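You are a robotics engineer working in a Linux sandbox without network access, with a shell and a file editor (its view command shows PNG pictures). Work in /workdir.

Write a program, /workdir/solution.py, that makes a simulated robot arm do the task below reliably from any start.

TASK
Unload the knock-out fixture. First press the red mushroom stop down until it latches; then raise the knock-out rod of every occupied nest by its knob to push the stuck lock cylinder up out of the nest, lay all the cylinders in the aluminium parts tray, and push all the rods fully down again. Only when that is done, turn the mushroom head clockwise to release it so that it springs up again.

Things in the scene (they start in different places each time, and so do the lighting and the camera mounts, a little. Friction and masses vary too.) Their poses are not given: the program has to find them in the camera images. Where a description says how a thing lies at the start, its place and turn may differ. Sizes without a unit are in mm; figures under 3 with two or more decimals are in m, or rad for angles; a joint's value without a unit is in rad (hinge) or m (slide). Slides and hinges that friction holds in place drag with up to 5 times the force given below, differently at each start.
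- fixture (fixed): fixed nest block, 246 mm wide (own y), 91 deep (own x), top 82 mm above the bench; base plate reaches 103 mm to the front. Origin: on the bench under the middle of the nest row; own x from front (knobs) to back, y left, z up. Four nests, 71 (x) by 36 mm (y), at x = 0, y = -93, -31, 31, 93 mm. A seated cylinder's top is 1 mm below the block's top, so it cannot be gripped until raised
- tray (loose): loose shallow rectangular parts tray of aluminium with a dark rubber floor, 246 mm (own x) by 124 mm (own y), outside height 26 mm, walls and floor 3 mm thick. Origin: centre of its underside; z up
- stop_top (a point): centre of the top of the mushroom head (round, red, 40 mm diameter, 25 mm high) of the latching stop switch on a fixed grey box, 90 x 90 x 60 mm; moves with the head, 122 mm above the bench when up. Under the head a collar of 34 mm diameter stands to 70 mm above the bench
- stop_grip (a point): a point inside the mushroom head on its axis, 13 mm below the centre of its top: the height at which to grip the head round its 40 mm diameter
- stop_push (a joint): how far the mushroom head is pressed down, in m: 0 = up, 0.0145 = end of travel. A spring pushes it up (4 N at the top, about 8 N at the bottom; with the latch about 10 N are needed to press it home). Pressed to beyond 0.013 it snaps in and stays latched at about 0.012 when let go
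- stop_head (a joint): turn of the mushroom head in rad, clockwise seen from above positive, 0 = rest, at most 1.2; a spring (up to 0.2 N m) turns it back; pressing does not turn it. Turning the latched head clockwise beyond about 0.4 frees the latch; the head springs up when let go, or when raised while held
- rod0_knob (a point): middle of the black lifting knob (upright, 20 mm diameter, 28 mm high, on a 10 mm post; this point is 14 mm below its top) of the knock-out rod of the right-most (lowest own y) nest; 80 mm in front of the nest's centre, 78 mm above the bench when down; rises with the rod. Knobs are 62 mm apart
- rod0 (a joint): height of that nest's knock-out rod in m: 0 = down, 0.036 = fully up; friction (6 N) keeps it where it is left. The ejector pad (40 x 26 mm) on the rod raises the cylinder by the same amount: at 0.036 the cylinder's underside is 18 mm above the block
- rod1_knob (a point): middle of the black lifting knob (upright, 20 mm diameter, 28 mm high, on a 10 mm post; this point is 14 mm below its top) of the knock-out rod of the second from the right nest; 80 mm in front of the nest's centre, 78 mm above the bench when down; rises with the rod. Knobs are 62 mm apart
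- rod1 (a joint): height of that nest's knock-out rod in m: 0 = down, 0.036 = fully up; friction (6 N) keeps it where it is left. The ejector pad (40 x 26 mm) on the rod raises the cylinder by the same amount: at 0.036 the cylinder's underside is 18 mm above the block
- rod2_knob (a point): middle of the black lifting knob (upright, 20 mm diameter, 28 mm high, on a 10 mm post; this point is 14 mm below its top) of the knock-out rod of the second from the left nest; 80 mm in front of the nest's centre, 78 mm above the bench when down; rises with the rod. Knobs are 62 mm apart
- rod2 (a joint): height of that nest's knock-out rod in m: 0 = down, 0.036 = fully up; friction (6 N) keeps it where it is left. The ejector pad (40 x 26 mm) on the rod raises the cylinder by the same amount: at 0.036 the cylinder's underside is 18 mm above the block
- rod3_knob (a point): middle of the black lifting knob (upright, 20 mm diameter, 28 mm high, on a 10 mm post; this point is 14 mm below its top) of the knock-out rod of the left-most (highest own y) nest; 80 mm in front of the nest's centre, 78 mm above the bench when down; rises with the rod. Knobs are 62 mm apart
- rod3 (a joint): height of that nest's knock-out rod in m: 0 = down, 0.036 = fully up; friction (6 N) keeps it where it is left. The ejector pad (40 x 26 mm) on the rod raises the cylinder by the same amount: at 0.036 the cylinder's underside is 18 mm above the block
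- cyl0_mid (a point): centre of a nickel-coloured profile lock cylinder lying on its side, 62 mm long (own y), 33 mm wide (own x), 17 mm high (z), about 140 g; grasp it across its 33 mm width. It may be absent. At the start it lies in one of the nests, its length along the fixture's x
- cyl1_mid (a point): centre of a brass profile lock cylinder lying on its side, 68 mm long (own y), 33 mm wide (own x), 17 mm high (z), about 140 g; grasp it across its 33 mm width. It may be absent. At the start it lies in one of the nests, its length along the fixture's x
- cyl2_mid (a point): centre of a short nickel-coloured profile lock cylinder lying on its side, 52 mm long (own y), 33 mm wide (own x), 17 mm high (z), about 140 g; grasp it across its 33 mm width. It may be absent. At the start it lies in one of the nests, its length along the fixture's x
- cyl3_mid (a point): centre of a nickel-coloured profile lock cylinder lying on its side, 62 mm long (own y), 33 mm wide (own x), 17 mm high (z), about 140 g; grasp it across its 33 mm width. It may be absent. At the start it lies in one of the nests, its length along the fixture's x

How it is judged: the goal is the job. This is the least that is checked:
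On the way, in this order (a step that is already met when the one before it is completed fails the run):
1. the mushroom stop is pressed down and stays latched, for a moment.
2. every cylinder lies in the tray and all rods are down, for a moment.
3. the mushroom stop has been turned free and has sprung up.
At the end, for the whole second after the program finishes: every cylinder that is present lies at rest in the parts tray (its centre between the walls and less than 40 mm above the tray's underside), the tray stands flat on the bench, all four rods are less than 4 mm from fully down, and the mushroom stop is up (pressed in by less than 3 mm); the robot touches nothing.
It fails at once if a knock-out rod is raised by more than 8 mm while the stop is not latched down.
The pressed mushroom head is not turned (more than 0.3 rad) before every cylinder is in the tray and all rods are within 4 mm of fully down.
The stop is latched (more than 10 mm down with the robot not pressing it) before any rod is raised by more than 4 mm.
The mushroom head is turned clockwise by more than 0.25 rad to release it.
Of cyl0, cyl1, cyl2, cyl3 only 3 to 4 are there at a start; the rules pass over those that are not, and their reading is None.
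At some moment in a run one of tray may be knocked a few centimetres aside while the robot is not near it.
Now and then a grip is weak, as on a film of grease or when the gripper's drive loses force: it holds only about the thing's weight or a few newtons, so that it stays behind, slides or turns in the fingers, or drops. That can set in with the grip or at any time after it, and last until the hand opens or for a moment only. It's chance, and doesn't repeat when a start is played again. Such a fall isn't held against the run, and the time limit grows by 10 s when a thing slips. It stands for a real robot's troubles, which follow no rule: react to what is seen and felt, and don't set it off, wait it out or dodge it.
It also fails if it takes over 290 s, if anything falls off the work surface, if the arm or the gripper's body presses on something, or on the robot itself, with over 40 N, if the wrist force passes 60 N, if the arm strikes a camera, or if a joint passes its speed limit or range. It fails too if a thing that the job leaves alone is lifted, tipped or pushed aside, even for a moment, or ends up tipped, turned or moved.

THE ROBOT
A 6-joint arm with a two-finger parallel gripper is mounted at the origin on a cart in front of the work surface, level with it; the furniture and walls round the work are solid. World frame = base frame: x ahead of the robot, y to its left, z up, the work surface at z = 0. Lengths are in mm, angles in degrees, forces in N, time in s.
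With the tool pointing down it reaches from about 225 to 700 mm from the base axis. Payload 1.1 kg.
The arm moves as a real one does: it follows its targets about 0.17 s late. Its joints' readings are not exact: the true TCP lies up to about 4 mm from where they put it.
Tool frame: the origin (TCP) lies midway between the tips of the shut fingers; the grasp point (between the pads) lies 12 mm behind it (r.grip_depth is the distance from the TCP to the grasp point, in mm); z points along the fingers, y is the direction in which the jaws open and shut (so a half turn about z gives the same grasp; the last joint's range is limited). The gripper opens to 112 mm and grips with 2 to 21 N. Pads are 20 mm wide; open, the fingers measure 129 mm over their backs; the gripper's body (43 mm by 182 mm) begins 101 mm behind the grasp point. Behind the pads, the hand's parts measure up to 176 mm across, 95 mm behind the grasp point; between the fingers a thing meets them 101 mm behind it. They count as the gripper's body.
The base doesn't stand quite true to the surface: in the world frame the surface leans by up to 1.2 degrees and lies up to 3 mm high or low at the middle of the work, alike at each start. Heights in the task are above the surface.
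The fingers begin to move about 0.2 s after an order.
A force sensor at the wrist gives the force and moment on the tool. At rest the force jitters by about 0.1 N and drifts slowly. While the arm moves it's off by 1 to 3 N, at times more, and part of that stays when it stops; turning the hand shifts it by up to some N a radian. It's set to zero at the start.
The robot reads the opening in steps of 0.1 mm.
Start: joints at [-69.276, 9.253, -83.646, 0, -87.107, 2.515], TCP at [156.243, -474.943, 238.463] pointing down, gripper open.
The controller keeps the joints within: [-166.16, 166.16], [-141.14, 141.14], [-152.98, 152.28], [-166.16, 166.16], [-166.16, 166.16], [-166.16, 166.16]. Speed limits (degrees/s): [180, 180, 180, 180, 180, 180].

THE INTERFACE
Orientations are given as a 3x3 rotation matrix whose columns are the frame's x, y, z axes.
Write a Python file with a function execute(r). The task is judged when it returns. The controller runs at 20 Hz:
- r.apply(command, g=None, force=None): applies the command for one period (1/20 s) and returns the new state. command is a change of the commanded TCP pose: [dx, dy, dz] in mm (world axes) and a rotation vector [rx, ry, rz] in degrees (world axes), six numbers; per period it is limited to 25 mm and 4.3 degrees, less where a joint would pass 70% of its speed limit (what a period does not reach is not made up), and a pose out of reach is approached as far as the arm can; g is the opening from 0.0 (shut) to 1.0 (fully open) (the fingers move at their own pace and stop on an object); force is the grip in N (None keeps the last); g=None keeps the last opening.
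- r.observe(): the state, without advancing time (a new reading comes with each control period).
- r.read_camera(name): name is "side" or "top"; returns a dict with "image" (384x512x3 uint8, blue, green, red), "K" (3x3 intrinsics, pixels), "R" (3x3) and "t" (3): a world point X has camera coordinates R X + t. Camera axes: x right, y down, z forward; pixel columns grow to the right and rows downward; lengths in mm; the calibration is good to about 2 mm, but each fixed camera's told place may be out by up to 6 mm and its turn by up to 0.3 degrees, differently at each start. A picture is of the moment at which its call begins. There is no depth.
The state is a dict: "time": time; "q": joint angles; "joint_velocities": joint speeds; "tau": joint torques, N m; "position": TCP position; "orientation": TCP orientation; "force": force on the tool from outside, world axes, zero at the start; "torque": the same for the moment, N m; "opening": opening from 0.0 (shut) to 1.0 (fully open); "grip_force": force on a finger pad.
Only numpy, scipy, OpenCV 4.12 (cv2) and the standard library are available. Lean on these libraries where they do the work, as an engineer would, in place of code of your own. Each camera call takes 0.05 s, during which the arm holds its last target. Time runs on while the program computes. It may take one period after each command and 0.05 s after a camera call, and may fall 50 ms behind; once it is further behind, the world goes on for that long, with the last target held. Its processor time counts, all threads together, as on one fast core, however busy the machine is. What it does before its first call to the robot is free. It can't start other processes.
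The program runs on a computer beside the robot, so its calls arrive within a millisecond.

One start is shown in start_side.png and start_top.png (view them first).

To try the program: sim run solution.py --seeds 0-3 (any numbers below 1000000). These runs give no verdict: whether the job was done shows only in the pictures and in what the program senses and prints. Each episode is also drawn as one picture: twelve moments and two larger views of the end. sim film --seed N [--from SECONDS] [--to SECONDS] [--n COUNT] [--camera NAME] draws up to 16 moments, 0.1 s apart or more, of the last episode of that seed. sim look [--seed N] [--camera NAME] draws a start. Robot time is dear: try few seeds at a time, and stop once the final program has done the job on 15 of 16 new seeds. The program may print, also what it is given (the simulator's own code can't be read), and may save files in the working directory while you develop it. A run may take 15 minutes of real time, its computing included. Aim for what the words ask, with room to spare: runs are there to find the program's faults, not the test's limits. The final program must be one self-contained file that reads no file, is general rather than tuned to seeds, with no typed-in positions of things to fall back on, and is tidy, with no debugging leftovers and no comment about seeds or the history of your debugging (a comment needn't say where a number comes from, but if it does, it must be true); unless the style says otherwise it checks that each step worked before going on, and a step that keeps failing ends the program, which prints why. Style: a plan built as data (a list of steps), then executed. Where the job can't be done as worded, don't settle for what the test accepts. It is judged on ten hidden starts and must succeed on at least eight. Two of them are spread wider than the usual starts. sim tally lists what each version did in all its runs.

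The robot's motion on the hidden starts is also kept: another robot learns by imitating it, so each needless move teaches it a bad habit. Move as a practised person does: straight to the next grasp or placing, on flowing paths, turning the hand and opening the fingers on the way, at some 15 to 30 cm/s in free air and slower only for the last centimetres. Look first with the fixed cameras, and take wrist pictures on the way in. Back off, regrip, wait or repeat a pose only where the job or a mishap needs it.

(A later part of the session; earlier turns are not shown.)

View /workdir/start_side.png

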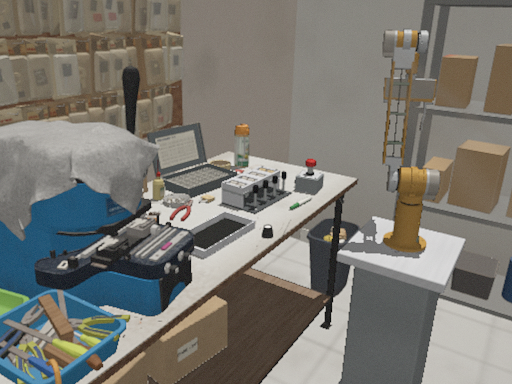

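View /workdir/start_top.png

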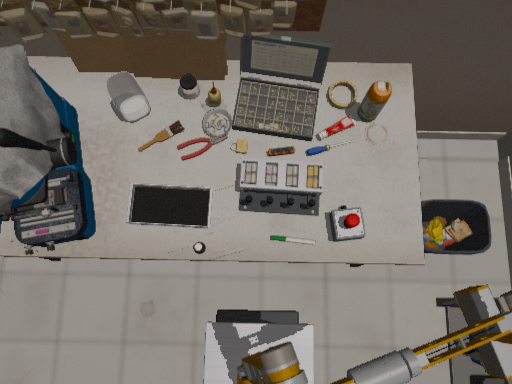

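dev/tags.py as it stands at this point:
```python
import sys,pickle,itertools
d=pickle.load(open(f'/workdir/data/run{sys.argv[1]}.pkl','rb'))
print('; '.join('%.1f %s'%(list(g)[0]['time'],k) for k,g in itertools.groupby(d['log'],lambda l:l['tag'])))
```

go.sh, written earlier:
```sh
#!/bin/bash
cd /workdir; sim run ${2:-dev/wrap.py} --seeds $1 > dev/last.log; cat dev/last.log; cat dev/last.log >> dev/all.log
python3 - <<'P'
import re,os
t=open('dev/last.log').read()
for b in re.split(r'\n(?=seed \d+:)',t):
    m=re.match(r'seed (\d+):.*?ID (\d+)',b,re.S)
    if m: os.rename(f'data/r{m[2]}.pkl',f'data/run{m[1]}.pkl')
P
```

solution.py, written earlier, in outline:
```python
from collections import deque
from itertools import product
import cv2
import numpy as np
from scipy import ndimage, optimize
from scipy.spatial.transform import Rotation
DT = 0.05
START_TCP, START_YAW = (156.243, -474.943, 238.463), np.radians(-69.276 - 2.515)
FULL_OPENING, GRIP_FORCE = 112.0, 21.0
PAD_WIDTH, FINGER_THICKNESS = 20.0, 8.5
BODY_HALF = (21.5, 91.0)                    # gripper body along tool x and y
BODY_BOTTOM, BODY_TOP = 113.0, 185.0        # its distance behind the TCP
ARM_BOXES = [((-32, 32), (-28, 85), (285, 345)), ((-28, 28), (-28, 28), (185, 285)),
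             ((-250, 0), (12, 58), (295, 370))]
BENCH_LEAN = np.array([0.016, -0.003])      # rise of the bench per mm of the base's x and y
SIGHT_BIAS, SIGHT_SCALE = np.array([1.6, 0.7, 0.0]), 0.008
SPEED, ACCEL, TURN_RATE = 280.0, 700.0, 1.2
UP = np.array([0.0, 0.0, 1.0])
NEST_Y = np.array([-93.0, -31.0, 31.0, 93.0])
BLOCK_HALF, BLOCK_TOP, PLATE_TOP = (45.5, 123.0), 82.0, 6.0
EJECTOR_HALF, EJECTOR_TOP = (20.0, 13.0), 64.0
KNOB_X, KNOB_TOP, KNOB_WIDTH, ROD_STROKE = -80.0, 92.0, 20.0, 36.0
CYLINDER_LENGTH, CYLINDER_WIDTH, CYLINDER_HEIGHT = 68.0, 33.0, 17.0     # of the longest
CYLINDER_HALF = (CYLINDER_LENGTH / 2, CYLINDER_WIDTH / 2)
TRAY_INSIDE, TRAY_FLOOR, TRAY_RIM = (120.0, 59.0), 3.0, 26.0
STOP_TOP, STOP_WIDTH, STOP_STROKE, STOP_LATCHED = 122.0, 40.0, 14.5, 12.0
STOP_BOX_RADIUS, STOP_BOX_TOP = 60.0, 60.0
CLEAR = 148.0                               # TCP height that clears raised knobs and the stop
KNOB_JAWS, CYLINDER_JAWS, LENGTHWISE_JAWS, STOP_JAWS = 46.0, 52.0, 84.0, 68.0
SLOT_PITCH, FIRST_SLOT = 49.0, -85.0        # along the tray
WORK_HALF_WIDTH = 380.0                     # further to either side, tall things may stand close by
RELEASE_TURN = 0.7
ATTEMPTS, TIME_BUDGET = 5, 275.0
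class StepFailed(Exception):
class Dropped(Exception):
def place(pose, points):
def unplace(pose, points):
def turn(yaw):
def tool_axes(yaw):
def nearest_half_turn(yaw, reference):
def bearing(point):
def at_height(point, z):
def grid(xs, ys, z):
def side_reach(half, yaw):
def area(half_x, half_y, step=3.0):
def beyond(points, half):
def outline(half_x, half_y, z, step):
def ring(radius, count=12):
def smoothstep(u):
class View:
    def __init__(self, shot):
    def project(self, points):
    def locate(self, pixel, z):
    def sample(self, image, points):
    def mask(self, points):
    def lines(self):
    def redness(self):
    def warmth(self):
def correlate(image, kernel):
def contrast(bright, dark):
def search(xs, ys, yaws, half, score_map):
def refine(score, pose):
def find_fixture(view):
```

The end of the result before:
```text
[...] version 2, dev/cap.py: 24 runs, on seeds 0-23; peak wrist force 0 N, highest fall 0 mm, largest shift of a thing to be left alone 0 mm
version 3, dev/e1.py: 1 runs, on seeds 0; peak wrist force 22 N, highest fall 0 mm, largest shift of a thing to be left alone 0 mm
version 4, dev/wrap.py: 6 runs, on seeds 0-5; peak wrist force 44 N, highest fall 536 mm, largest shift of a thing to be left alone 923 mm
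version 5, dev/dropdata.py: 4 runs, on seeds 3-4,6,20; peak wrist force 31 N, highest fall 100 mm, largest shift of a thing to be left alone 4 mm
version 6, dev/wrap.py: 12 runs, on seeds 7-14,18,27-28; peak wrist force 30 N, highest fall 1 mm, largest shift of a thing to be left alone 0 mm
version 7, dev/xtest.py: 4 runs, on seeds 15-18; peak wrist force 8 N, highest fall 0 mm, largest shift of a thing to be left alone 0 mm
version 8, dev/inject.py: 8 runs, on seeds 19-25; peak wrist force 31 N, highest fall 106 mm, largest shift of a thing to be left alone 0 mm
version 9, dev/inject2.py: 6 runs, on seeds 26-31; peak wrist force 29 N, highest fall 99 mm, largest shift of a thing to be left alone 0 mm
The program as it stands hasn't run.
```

```bash
cd /workdir && md5sum solution.py; python3 -m pyflakes solution.py 2>&1 | head; awk 'length>110' solution.py | wc -l; dev/go.sh 100-107 | grep -v -e sight -e drawn -e printed; python3 dev/an.py {100..107}
```

```text
a54d6b20caa126f2d1aa0a2677481892  solution.py
0
seed 100: ran (49.76 s, 0.31 s of it while the program computed)
  peaks (forces smoothed over 0.04 s; joint_speed as a share of its limit): {'wrist_N': 29.08, 'joint_speed': 0.39}
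    done: 3 cylinders in the tray, rods down, stop released
    bench 1.2 ID 343647
seed 101: ran (65.96 s, 0.31 s of it while the program computed)
  peaks (forces smoothed over 0.04 s; joint_speed as a share of its limit): {'wrist_N': 28.76, 'joint_speed': 0.49}
    done: 4 cylinders in the tray, rods down, stop released
    bench 2.3 ID 300370
seed 102: ran (60.53 s, 0.28 s of it while the program computed)
  peaks (forces smoothed over 0.04 s; joint_speed as a share of its limit): {'wrist_N': 28.64, 'joint_speed': 0.52}
    done: 4 cylinders in the tray, rods down, stop released
    bench 1.6 ID 099955
seed 103: ran (49.08 s, 0.28 s of it while the program computed)
  peaks (forces smoothed over 0.04 s; joint_speed as a share of its limit): {'wrist_N': 28.24, 'joint_speed': 0.52}
    done: 3 cylinders in the tray, rods down, stop released
    bench 1.3 ID 096326
seed 104: ran (61.58 s, 0.18 s of it while the program computed)
  peaks (forces smoothed over 0.04 s; joint_speed as a share of its limit): {'wrist_N': 27.85, 'joint_speed': 0.39}
    done: 4 cylinders in the tray, rods down, stop released
    bench 1.9 ID 210602
seed 105: ran (49.33 s, 0.18 s of it while the program computed)
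  peaks (forces smoothed over 0.04 s; joint_speed as a share of its limit): {'wrist_N': 28.75, 'joint_speed': 0.46}
    done: 3 cylinders in the tray, rods down, stop released
    bench 2.0 ID 586077
seed 106: ran (62.51 s, 0.26 s of it while the program computed)
  peaks (forces smoothed over 0.04 s; joint_speed as a share of its limit): {'wrist_N': 28.39, 'joint_speed': 0.39}
    done: 4 cylinders in the tray, rods down, stop released
    bench 2.0 ID 107753
seed 107: ran (54.39 s, 0.29 s of it while the program computed)
  peaks (forces smoothed over 0.04 s; joint_speed as a share of its limit): {'wrist_N': 28.73, 'joint_speed': 0.47}
    done: 3 cylinders in the tray, rods down, stop released
    bench 1.9 ID 163861
8 run
100 tz 0.16 qv 69 q6 72 sync 1.6 rise [36.6 36.5 36.5] down [-0.2 -0.2 -0.2] lay [0.2 0.3 0.4] dy [1.1 0.  1.1 1. ] stop [ 561.6 -421.1] err [-2.8  1.6] jolt 3.8 weak [] 0
101 tz 0.28 qv 89 q6 134 sync 2.8 rise [36.5 36.5 36.5 36.6] down [0.3 0.3 0.2 0.2] lay [1.3 1.3 1.3 1.4] dy [1.8 1.8 1.6 1.4] stop [468.2 420. ] err [-0.5  3.2] jolt 3.5 weak [] 0
102 tz 0.15 qv 93 q6 86 sync 2.6 rise [36.5 36.4 36.4 36.5] down [0.5 0.5 0.5 0.5] lay [1.1 1.2 1.3 1.5] dy [-0.9 -1.  -0.9 -1.1] stop [405.3 268.4] err [0.6 0.2] jolt 3.7 weak [] 0
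103 tz 0.18 qv 93 q6 124 sync 1.5 rise [36.5 36.5 36.5] down [ 0. -0.  0.] lay [0.4 0.5 0.6] dy [0.7 0.2 0.3 0. ] stop [ 417.7 -392.2] err [ 0.8 -3. ] jolt 4.0 weak [] 0
104 tz 0.16 qv 70 q6 75 sync 1.9 rise [36.5 36.6 36.5 36.5] down [-0.1 -0.1 -0.  -0. ] lay [0.  0.1 0.1 0.3] dy [0.4 0.6 0.4 0. ] stop [ 503.8 -334.3] err [ 1.6 -1.8] jolt 4.2 weak [] 0
105 tz 0.24 qv 83 q6 140 sync 2.1 rise [36.5 36.5 36.6] down [0.2 0.2 0.1] lay [0.7 0.8 0.9] dy [-0.2  0.  -0.7 -0.6] stop [548.7 343.2] err [-1.5 -0.3] jolt 3.4 weak [] 0
106 tz 0.13 qv 69 q6 70 sync 1.6 rise [36.5 36.5 36.5 36.5] down [-0.2 -0.2 -0.1 -0.1] lay [0.2 0.3 0.3 0.5] dy [0.5 0.5 0.2 0.1] stop [ 518.1 -427.5] err [-0.7 -0.6] jolt 3.6 weak [] 0
107 tz 0.18 qv 85 q6 148 sync 2.6 rise [36.5 36.5 36.5] down [0.3 0.2 0.2] lay [23.1  1.3  1.4  1.5] dy [1.2 1.5 1.4 0. ] stop [445.  352.6] err [-0.4  3.3] jolt 25.1 weak [] 0
```

View /workdir/pics/z.png

```bash
cd /workdir && python3 dev/tags.py 107 | head -80; cat dev/show.py; cat dev/looks.py
```

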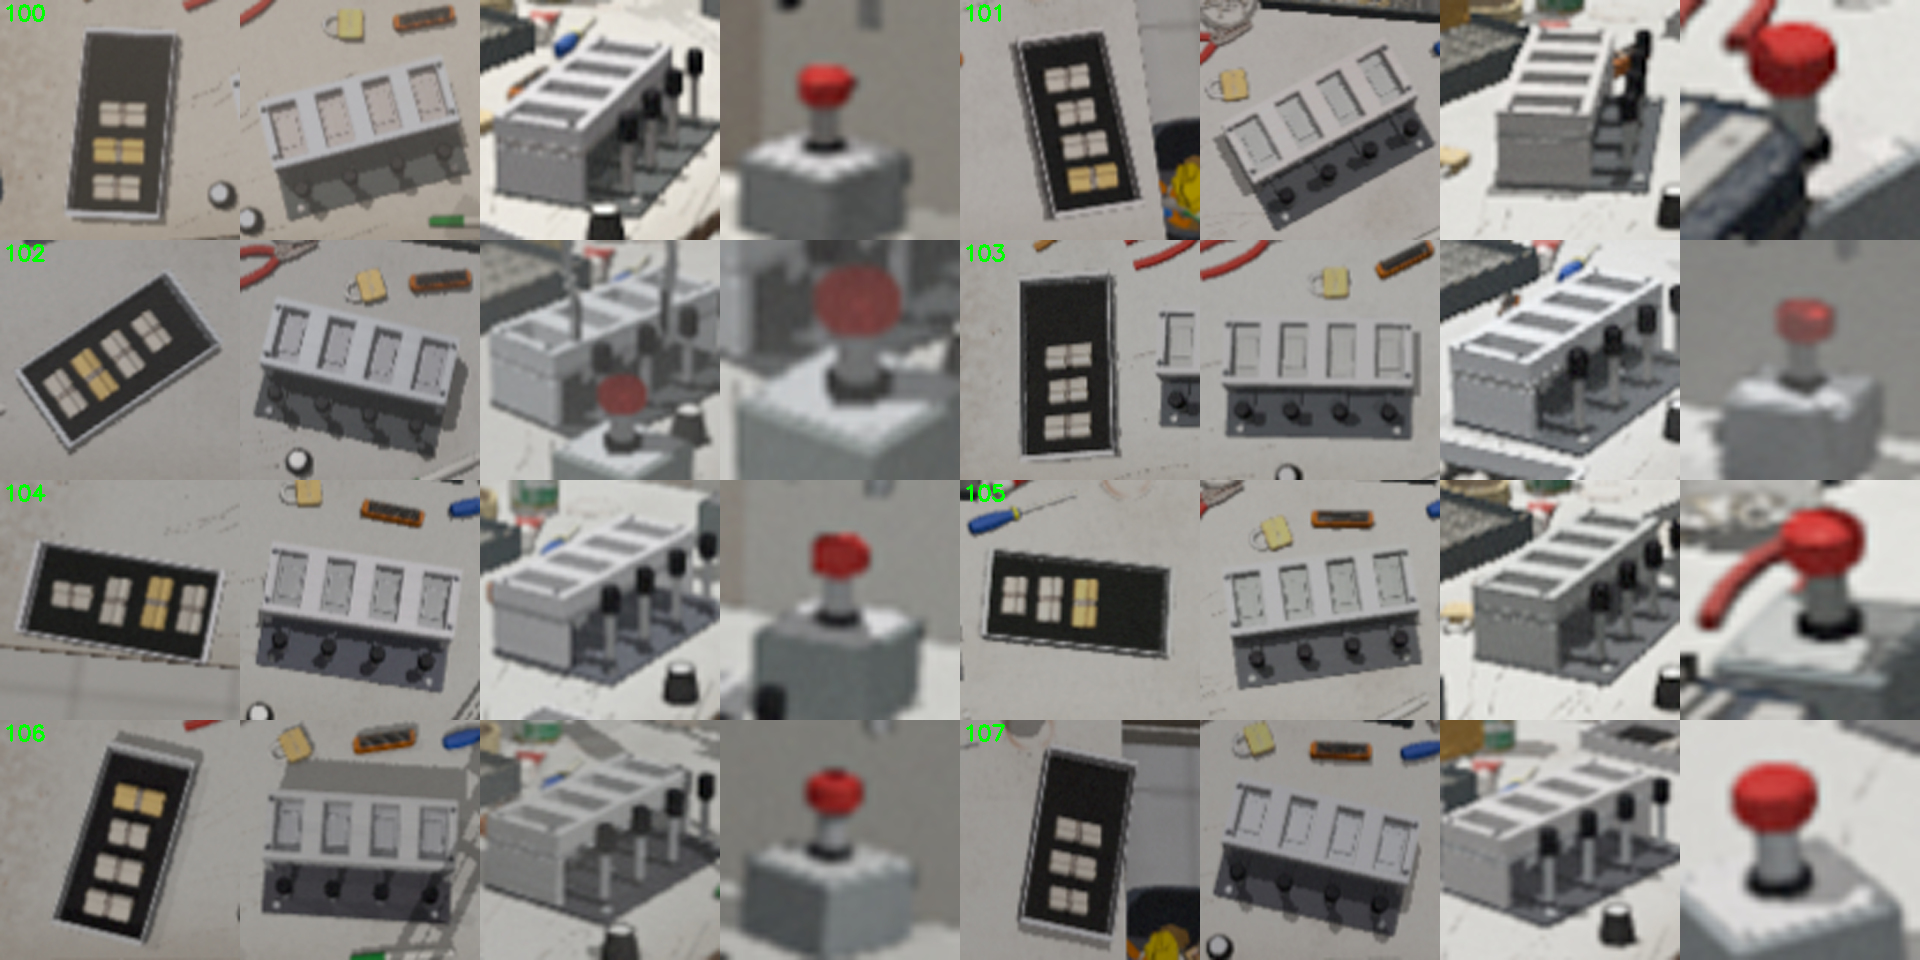

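```text
0.4 latch_stop/reach/travel; 4.4 latch_stop/push; 5.3 latch_stop/relax; 5.4 raise_rod/reach/travel; 8.3 raise_rod/close; 8.9 raise_rod/slide_rod/push; 9.8 raise_rod/relax; 9.9 raise_rod/wait; 10.1 raise_rod/reach/travel; 11.7 raise_rod/close; 12.3 raise_rod/slide_rod/push; 13.2 raise_rod/relax; 13.3 raise_rod/wait; 13.5 raise_rod/reach/travel; 15.1 raise_rod/close; 15.7 raise_rod/slide_rod/push; 16.6 raise_rod/relax; 16.7 raise_rod/wait; 16.9 unload/reach/travel; 18.3 unload/close; 18.9 unload/carry/travel; 21.5 unload/carry/relax; 21.7 unload/carry/travel; 23.9 unload/carry/touch_down/push; 24.3 unload/carry/relax; 24.3 unload/carry/open; 24.6 unload/reach/travel; 27.5 unload/close; 28.1 unload/carry/travel; 30.9 unload/carry/touch_down/push; 31.3 unload/carry/relax; 31.4 unload/carry/open; 31.6 unload/reach/travel; 34.7 unload/close; 35.2 unload/carry/travel; 38.2 unload/carry/touch_down/push; 38.6 unload/carry/relax; 38.7 unload/carry/open; 38.9 lower_rod/reach/travel; 41.5 lower_rod/slide_rod/push; 42.7 lower_rod/relax; 42.8 lower_rod/reach/travel; 43.8 lower_rod/slide_rod/push; 45.0 lower_rod/relax; 45.1 lower_rod/reach/travel; 46.1 lower_rod/slide_rod/push; 47.3 lower_rod/relax; 47.4 release_stop/reach/travel; 50.0 release_stop/close; 50.6 release_stop/push; 51.4 release_stop/travel; 51.8 release_stop/open; 52.0 release_stop/travel; 52.9 release_stop/wait
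import sys,pickle,numpy as np
np.set_printoptions(precision=1,suppress=True,linewidth=200)
d=pickle.load(open(f'/workdir/data/run{sys.argv[1]}.pkl','rb')); a,b=float(sys.argv[2]),float(sys.argv[3]); k=int(sys.argv[4]) if len(sys.argv)>4 else 1
for l in [l for l in d['log'] if a<=l['time']<=b][::k]:
    if l['cmd'] is not None: print('%.2f'%l['time'],l['tag'],l['position'],l['cmd']-l['position'],l['force'],'%.2f'%l['torque'][2],'%.1f %.1f'%(l['opening']*112,l['grip_force']))
import sys,pickle; sys.path.insert(0,'/workdir')
from solution import *
o=[]
for s in sys.argv[1:]:
    d=pickle.load(open(f'data/run{s}.pkl','rb')); j=d['job']; print(j['strays'],j['laid'])
    for n,p,st,w in d['pics']:
        if 'look_for' in w:
            V=View(p); im=cv2.resize(cv2.getRectSubPix(p['image'],(160,130),tuple(V.project(at_height((j['tray']*.6+j['fixture']*.4),0)))),None,fx=3,fy=3,interpolation=cv2.INTER_CUBIC); cv2.putText(im,'%s %.1f'%(s,st['time']),(3,20),0,.7,(0,255,0),2); o.append(im)
while len(o)%4: o.append(o[0]*0)
cv2.imwrite('pics/z.png',np.vstack([np.hstack(o[i:i+4]) for i in range(0,len(o),4)]))
```

```bash
cd /workdir && python3 dev/show.py 107 20.2 22.2; python3 - <<'P'
import sys,pickle; sys.path.insert(0,'/workdir')
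from solution import *
np.set_printoptions(precision=2,suppress=True)
d=pickle.load(open('data/run107.pkl','rb')); j=d['job']
tray,level=find_tray(View(d['pics'][0][1])); print(tray,level,j['tray'])
o=[]
for n,p,st,w in d['pics']:
    if n!='top': continue
    V=View(p); t=track_tray(V,tray,level); dk=floor_darkness(V,level)
    print('%.2f'%st['time'],w,t,'%.2f %.2f %.2f'%(tray_score(V,dk,tray),tray_score(V,dk,t),tray_score(V,dk,j['tray'])))
    im=cv2.resize(cv2.getRectSubPix(p['image'],(150,150),tuple(V.project(at_height(j['tray'],0)))),None,fx=2.5,fy=2.5,interpolation=cv2.INTER_CUBIC); cv2.putText(im,'%.1f'%(st['time']),(3,20),0,.7,(0,255,0),2); o.append(im)
while len(o)%5: o.append(o[0]*0)
cv2.imwrite('pics/z.png',np.vstack([np.hstack(o[i:i+5]) for i in range(0,len(o),5)]))
P
```

View /workdir/pics/z.png

```text
20.24 unload/carry/travel [ 504.5 -271.9  148. ] [ -4.8 -25.6  -3.3] [ 1.7  0.7 -0.6] -0.06 31.6 21.0
20.29 unload/carry/travel [ 503.2 -279.4  147.7] [ -5.1 -26.4  -3.3] [ 0.3  0.7 -0.8] -0.05 31.6 21.0
20.34 unload/carry/travel [ 502.  -286.9  147.5] [ -5.5 -27.6  -3.4] [ 0.5  0.3 -0.9] -0.04 31.6 21.0
20.39 unload/carry/travel [ 500.9 -294.3  147.2] [ -6.2 -29.2  -4. ] [ 1.3 -0.1 -0.8] -0.02 31.6 21.0
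20.44 unload/carry/travel [ 499.4 -302.6  146.9] [ -6.5 -30.5  -5.3] [ 1.4  0.9 -1.1] -0.05 31.6 21.0
20.49 unload/carry/travel [ 497.8 -311.4  146.4] [ -6.8 -31.5  -7.7] [-0.3  0.2 -2.1] -0.02 31.6 21.0
20.54 unload/carry/travel [ 496.2 -320.5  145.4] [ -6.9 -31.3 -10.6] [-0.4  0.4 -0.8] -0.02 31.6 21.0
20.59 unload/carry/travel [ 494.4 -329.7  143.7] [ -6.6 -29.8 -13.8] [ 0.2 -0.1 -1.3] -0.04 31.6 21.0
20.64 unload/carry/travel [ 492.5 -338.9  141. ] [ -6.  -27.3 -17. ] [-0.4 -0.5 -1.9] -0.02 31.6 21.0
20.69 unload/carry/travel [ 490.7 -347.8  137.3] [ -5.2 -23.9 -20. ] [ 0.  -0.5 -1.7] 0.00 31.6 21.0
20.79 unload/carry/travel [ 485.9 -363.9  127.7] [ -1.4 -12.5 -18.3] [-1.1 -1.  -2.2] -0.01 31.6 21.0
20.84 unload/carry/travel [ 484.4 -368.8  123.3] [ -0.6 -11.2 -22.3] [-0.9 -0.6 -1.9] -0.00 31.6 21.0
20.89 unload/carry/travel [ 484.5 -372.7  118.3] [ -1.5 -10.1 -26.7] [-0.8  1.4 -0.4] 0.00 31.6 21.0
20.94 unload/carry/travel [ 485.2 -376.8  112.4] [ -2.6  -7.9 -30.8] [ 0.2  0.8 -0.4] 0.00 31.6 21.0
20.99 unload/carry/travel [ 485.7 -380.5  105.4] [ -3.4  -5.  -33.3] [ 0.3 -0.2 -0.3] 0.02 31.6 21.0
21.04 unload/carry/travel [ 485.2 -383.3   96.6] [ -3.1  -2.7 -33.4] [ 0.3  0.2 -1.4] 0.01 31.6 21.0
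21.09 unload/carry/travel [ 484.3 -385.4   87.1] [ -2.4  -0.7 -32.1] [ 0.2 -0.6 -1.3] 0.00 31.6 21.0
21.14 unload/carry/travel [ 483.7 -386.8   77.9] [ -1.9   0.5 -30.4] [-0.1 -0.5 -1.6] 0.01 31.6 21.0
21.19 unload/carry/travel [ 483.5 -387.4   69. ] [ -1.8   1.  -28.4] [-0.3 -0.8 -1.4] 0.01 31.6 21.0
21.24 unload/carry/travel [ 483.3 -387.8   60.8] [ -1.7   1.4 -26.3] [-0.2 -0.5 -0.8] 0.01 31.6 21.0
21.29 unload/carry/travel [ 483.1 -388.1   53.1] [ -1.5   1.7 -24.1] [-0.2 -0.8 -1.7] 0.02 31.6 21.0
21.34 unload/carry/travel [ 482.9 -388.1   45.9] [ -1.3   1.7 -21.7] [ 0.1 -0.4 -1.8] -0.01 31.6 21.0
21.39 unload/carry/travel [ 482.7 -387.8   39.1] [ -1.1   1.4 -19. ] [-0.7  0.2 -1.3] 0.01 31.6 21.0
21.44 unload/carry/travel [ 482.5 -387.4   33. ] [ -0.9   1.  -16.4] [ 0.3  0.8 -1.2] 0.01 31.6 21.0
21.49 unload/carry/travel [ 482.4 -387.    28. ] [ -0.7   0.6 -14.1] [ 2.5  1.3 23.1] 0.01 31.5 42.7
21.54 unload/carry/relax [ 482.6 -387.    28.1] [-0.6  0.3 -7.1] [-1.7  1.9 13.3] 0.01 31.6 27.5
21.59 unload/carry/relax [ 482.6 -387.    28. ] [-0.3 -0.1 -0. ] [-3.1  2.4 12.6] -0.08 31.6 26.1
21.69 unload/carry/travel [ 482.6 -387.    28.1] [-0.2 -0.1  0.8] [-1.4  1.   7.5] -0.02 31.6 24.5
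21.79 unload/carry/travel [ 482.6 -387.    28.2] [-0.2 -0.   3.3] [0.3 0.4 3.3] 0.00 31.6 23.5
21.84 unload/carry/travel [ 482.6 -386.9   28.2] [-0.2 -0.2  7.6] [-0.1  0.3  2.6] 0.00 31.6 23.0
21.89 unload/carry/travel [ 482.6 -386.9   28.3] [-0.2 -0.1 13.6] [ 0.5 -0.8 -0.8] 0.01 31.6 21.6
21.94 unload/carry/travel [ 480.8 -385.6   28.8] [ 1.6 -1.5 20.8] [-0.5  0.4 -2.9] 0.02 31.6 21.0
21.99 unload/carry/travel [ 479.2 -384.2   31.5] [ 3.2 -2.9 27.6] [ 0.1 -0.6 -3.8] 0.02 31.6 21.0
22.04 unload/carry/travel [ 478.7 -383.7   37.3] [ 3.7 -3.5 33.1] [-0.9 -0.1 -2.3] 0.01 31.6 21.0
22.09 unload/carry/travel [ 479.4 -384.    45.5] [ 2.9 -3.2 37.8] [-0.4 -0.5 -2.6] -0.00 31.6 21.0
22.14 unload/carry/travel [ 481.3 -385.    55.4] [ 1.  -2.2 41.9] [-0.  -0.2 -1.3] 0.01 31.6 21.0
22.19 unload/carry/travel [ 482.7 -385.5   66.6] [-0.4 -1.7 44.5] [ 0.2  0.1 -1.6] -0.00 31.6 21.0
[ 563.34 -401.09   -0.16] 3.450002670288086 [ 583.52 -434.49   -0.17]
0.00 __init__/picture [ 563.34 -401.09   -0.16] 0.83 0.83 0.00
3.74 latch_stop/reach/travel/correction/sight_hand/picture [ 563.34 -401.09   -0.16] 0.83 0.83 0.00
7.24 raise_rod/reach/travel/correction/sight_hand/picture [ 563.34 -401.09   -0.16] 0.83 0.83 0.00
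8.79 raise_rod/sight_hand/picture [ 563.34 -401.09   -0.16] 0.83 0.83 0.00
12.19 raise_rod/sight_hand/picture [ 563.34 -401.09   -0.16] 0.83 0.83 0.00
15.59 raise_rod/sight_hand/picture [ 563.34 -401.09   -0.16] 0.83 0.83 0.01
18.79 unload/carry/picture [ 563.34 -401.09   -0.16] 0.83 0.83 0.00
20.69 unload/carry/travel/correction/sight_hand/picture [ 563.34 -401.09   -0.16] 0.03 0.03 0.30
21.59 unload/carry/picture [ 583.52 -434.49   -0.17] 0.00 0.50 0.50
21.69 unload/carry/travel/correction/sight_hand/picture [ 583.68 -434.52   -0.16] 0.00 0.50 0.50
27.99 unload/carry/picture [ 583.15 -434.81   -0.16] 0.00 0.83 0.82
30.04 unload/carry/travel/correction/picture [ 582.56 -434.79   -0.17] 0.04 0.43 0.42
35.14 unload/carry/picture [ 584.03 -435.66   -0.16] 0.00 0.83 0.78
37.34 unload/carry/travel/correction/picture [ 583.27 -435.45   -0.16] 0.01 0.44 0.42
52.99  [ 585.03 -436.51   -0.16] 0.00 0.84 0.69
```

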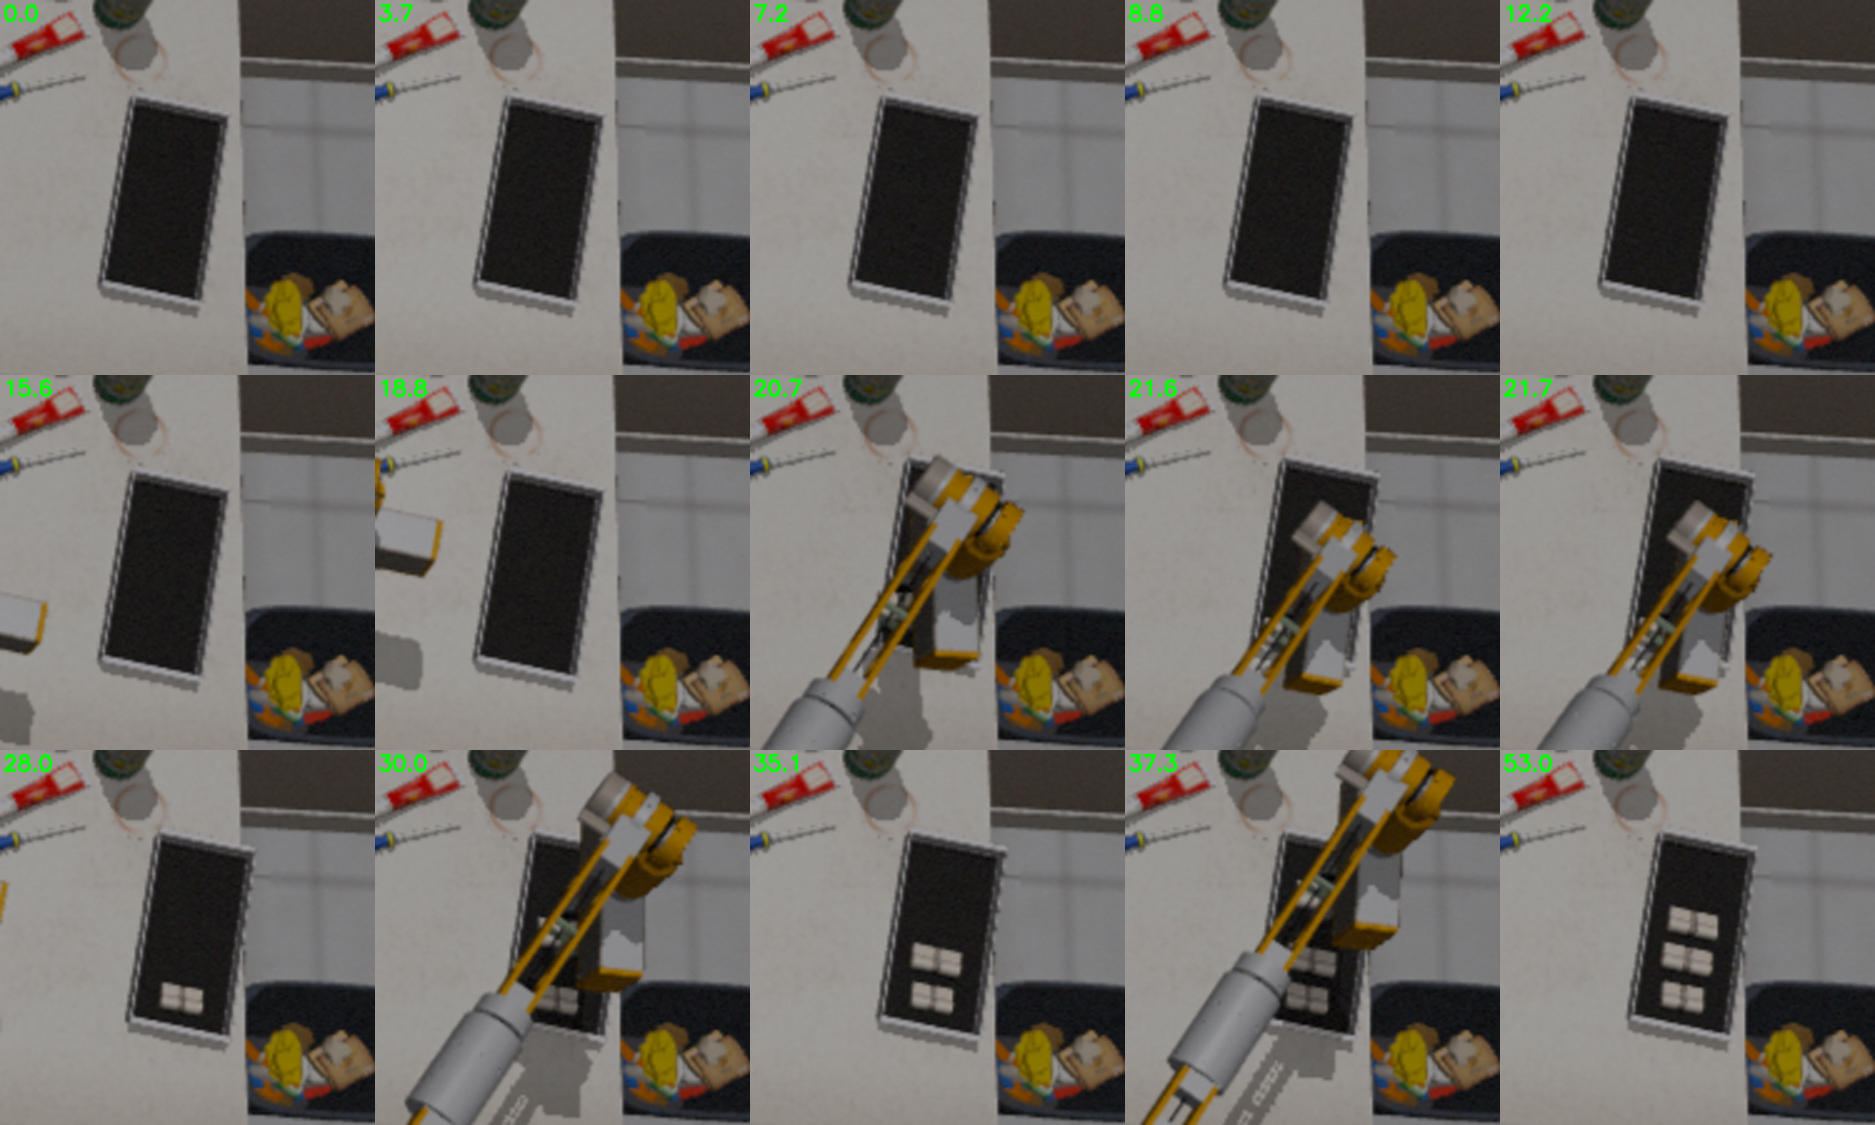

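```bash
cd /workdir && ls data/run*.pkl | tr '\n' ' '; cat > dev/trk.py <<'P'
import sys,pickle,glob,time,re; sys.path.insert(0,'/workdir')
import solution
from solution import *
np.set_printoptions(precision=2,suppress=True)
cases=[]
for f in sorted(glob.glob('data/run*.pkl'),key=lambda f:int(re.findall(r'\d+',f)[0])):
    d=pickle.load(open(f,'rb')); s=int(re.findall(r'\d+',f)[0])
    P=[(View(p),st,w) for n,p,st,w in d['pics'] if n=='top']
    try: tray,level=find_tray(P[0][0])
    except Exception as e: print(s,e); continue
    poses=[];t=tray
    for V,st,w in P:
        t2=track_tray(V,t,level)
        if np.linalg.norm((t2-t)[:2])>8: print(s,'moved',t2-t,'between %.1f'%prev[0],prev[1],'and %.1f'%st['time'],w)
        t=t2; poses.append(t); prev=(st['time'],w)
    for i,(V,st,w) in enumerate(P):
        if 'carry' in w:
            truth=poses[min(i+1,len(P)-1)] if 'correction' in w else poses[i]
            if tray_score(V,floor_darkness(V,level),truth)>0.12: cases.append((s,st,w,[p for n,p,a,b in d['pics'] if n=='top'][i],truth,level))
pickle.dump(cases,open('data/trk.pkl','wb')); print(len(cases))
P
python3 dev/trk.py
```

```text
data/run0.pkl data/run1.pkl data/run10.pkl data/run100.pkl data/run101.pkl data/run102.pkl data/run103.pkl data/run104.pkl data/run105.pkl data/run106.pkl data/run107.pkl data/run11.pkl data/run12.pkl data/run13.pkl data/run14.pkl data/run15.pkl data/run16.pkl data/run17.pkl data/run18.pkl data/run19.pkl data/run2.pkl data/run20.pkl data/run21.pkl data/run22.pkl data/run23.pkl data/run24.pkl data/run25.pkl data/run26.pkl data/run27.pkl data/run28.pkl data/run29.pkl data/run3.pkl data/run30.pkl data/run31.pkl data/run4.pkl data/run5.pkl data/run6.pkl data/run7.pkl data/run8.pkl data/run9.pkl 0 moved [  5.83 -18.    -0.01] between 38.0 unload/carry/travel/correction/picture and 52.2 
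1 moved [ -9.62 -12.26  -0.01] between 35.5 unload/carry/travel/correction/picture and 52.8 
2 moved [ 6.36 -5.05 -0.  ] between 45.3 unload/carry/travel/correction/picture and 62.2 
3 moved [-14.06  -0.82  -0.01] between 37.8 unload/picture and 43.4 unload/picture
5 moved [ 41.33 -10.83  -0.01] between 20.0 unload/carry/travel/correction/sight_hand/picture and 24.8 unload/carry/picture
6 moved [ 1.54 40.55  0.  ] between 6.4 raise_rod/sight_hand/picture and 10.0 raise_rod/sight_hand/picture
7 moved [-53.02  16.75   0.  ] between 11.7 raise_rod/sight_hand/picture and 15.2 raise_rod/sight_hand/picture
8 moved [10.02 14.25  0.  ] between 26.2 unload/carry/travel/correction/picture and 31.1 unload/carry/picture
10 moved [ 6.61 10.85 -0.  ] between 45.0 unload/carry/travel/correction/picture and 63.0 
11 moved [-1.64  9.21  0.  ] between 31.5 unload/carry/travel/correction/picture and 46.8 
12 moved [19.85 28.64 -0.  ] between 11.1 raise_rod/sight_hand/picture and 14.7 raise_rod/sight_hand/picture
14 moved [ 12.58 -43.13  -0.  ] between 21.3 unload/carry/picture and 22.9 unload/carry/travel/correction/sight_hand/picture
18 moved [41.03  3.55 -0.02] between 21.1 unload/carry/travel/correction/sight_hand/picture and 25.5 unload/carry/picture
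19 moved [43.04 31.35 -0.  ] between 7.1 raise_rod/sight_hand/picture and 10.4 raise_rod/sight_hand/picture
21 moved [-23.89 -29.37  -0.03] between 33.8 unload/carry/picture and 38.4 fetch_stray/look_for/picture
23 moved [-33.51  -0.9    0.02] between 34.7 fetch_stray/carry/travel/correction/sight_hand/picture and 39.9 unload/carry/picture
24 moved [-15.6    4.58  -0.01] between 42.0 unload/carry/travel/correction/picture and 57.3 
26 moved [ 49.91 -22.96  -0.  ] between 16.9 unload/carry/picture and 20.7 fetch_stray/look_for/picture
31 moved [-10.65  -4.06  -0.01] between 37.4 fetch_stray/look_for/picture and 39.0 raise_rod/reach/travel/correction/sight_hand/picture
100 moved [17.61  1.71 -0.  ] between 19.4 unload/carry/travel/correction/sight_hand/picture and 24.1 unload/carry/picture
101 moved [-20.48   7.73   0.02] between 31.6 unload/carry/travel/correction/picture and 36.8 unload/carry/picture
103 moved [-4.09 21.06  0.01] between 32.2 unload/carry/travel/correction/picture and 47.7 
104 moved [-28.43  19.97   0.03] between 27.7 unload/carry/travel/correction/picture and 32.5 unload/carry/picture
107 moved [ 20.18 -33.4   -0.  ] between 20.7 unload/carry/travel/correction/sight_hand/picture and 21.6 unload/carry/picture
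243
```

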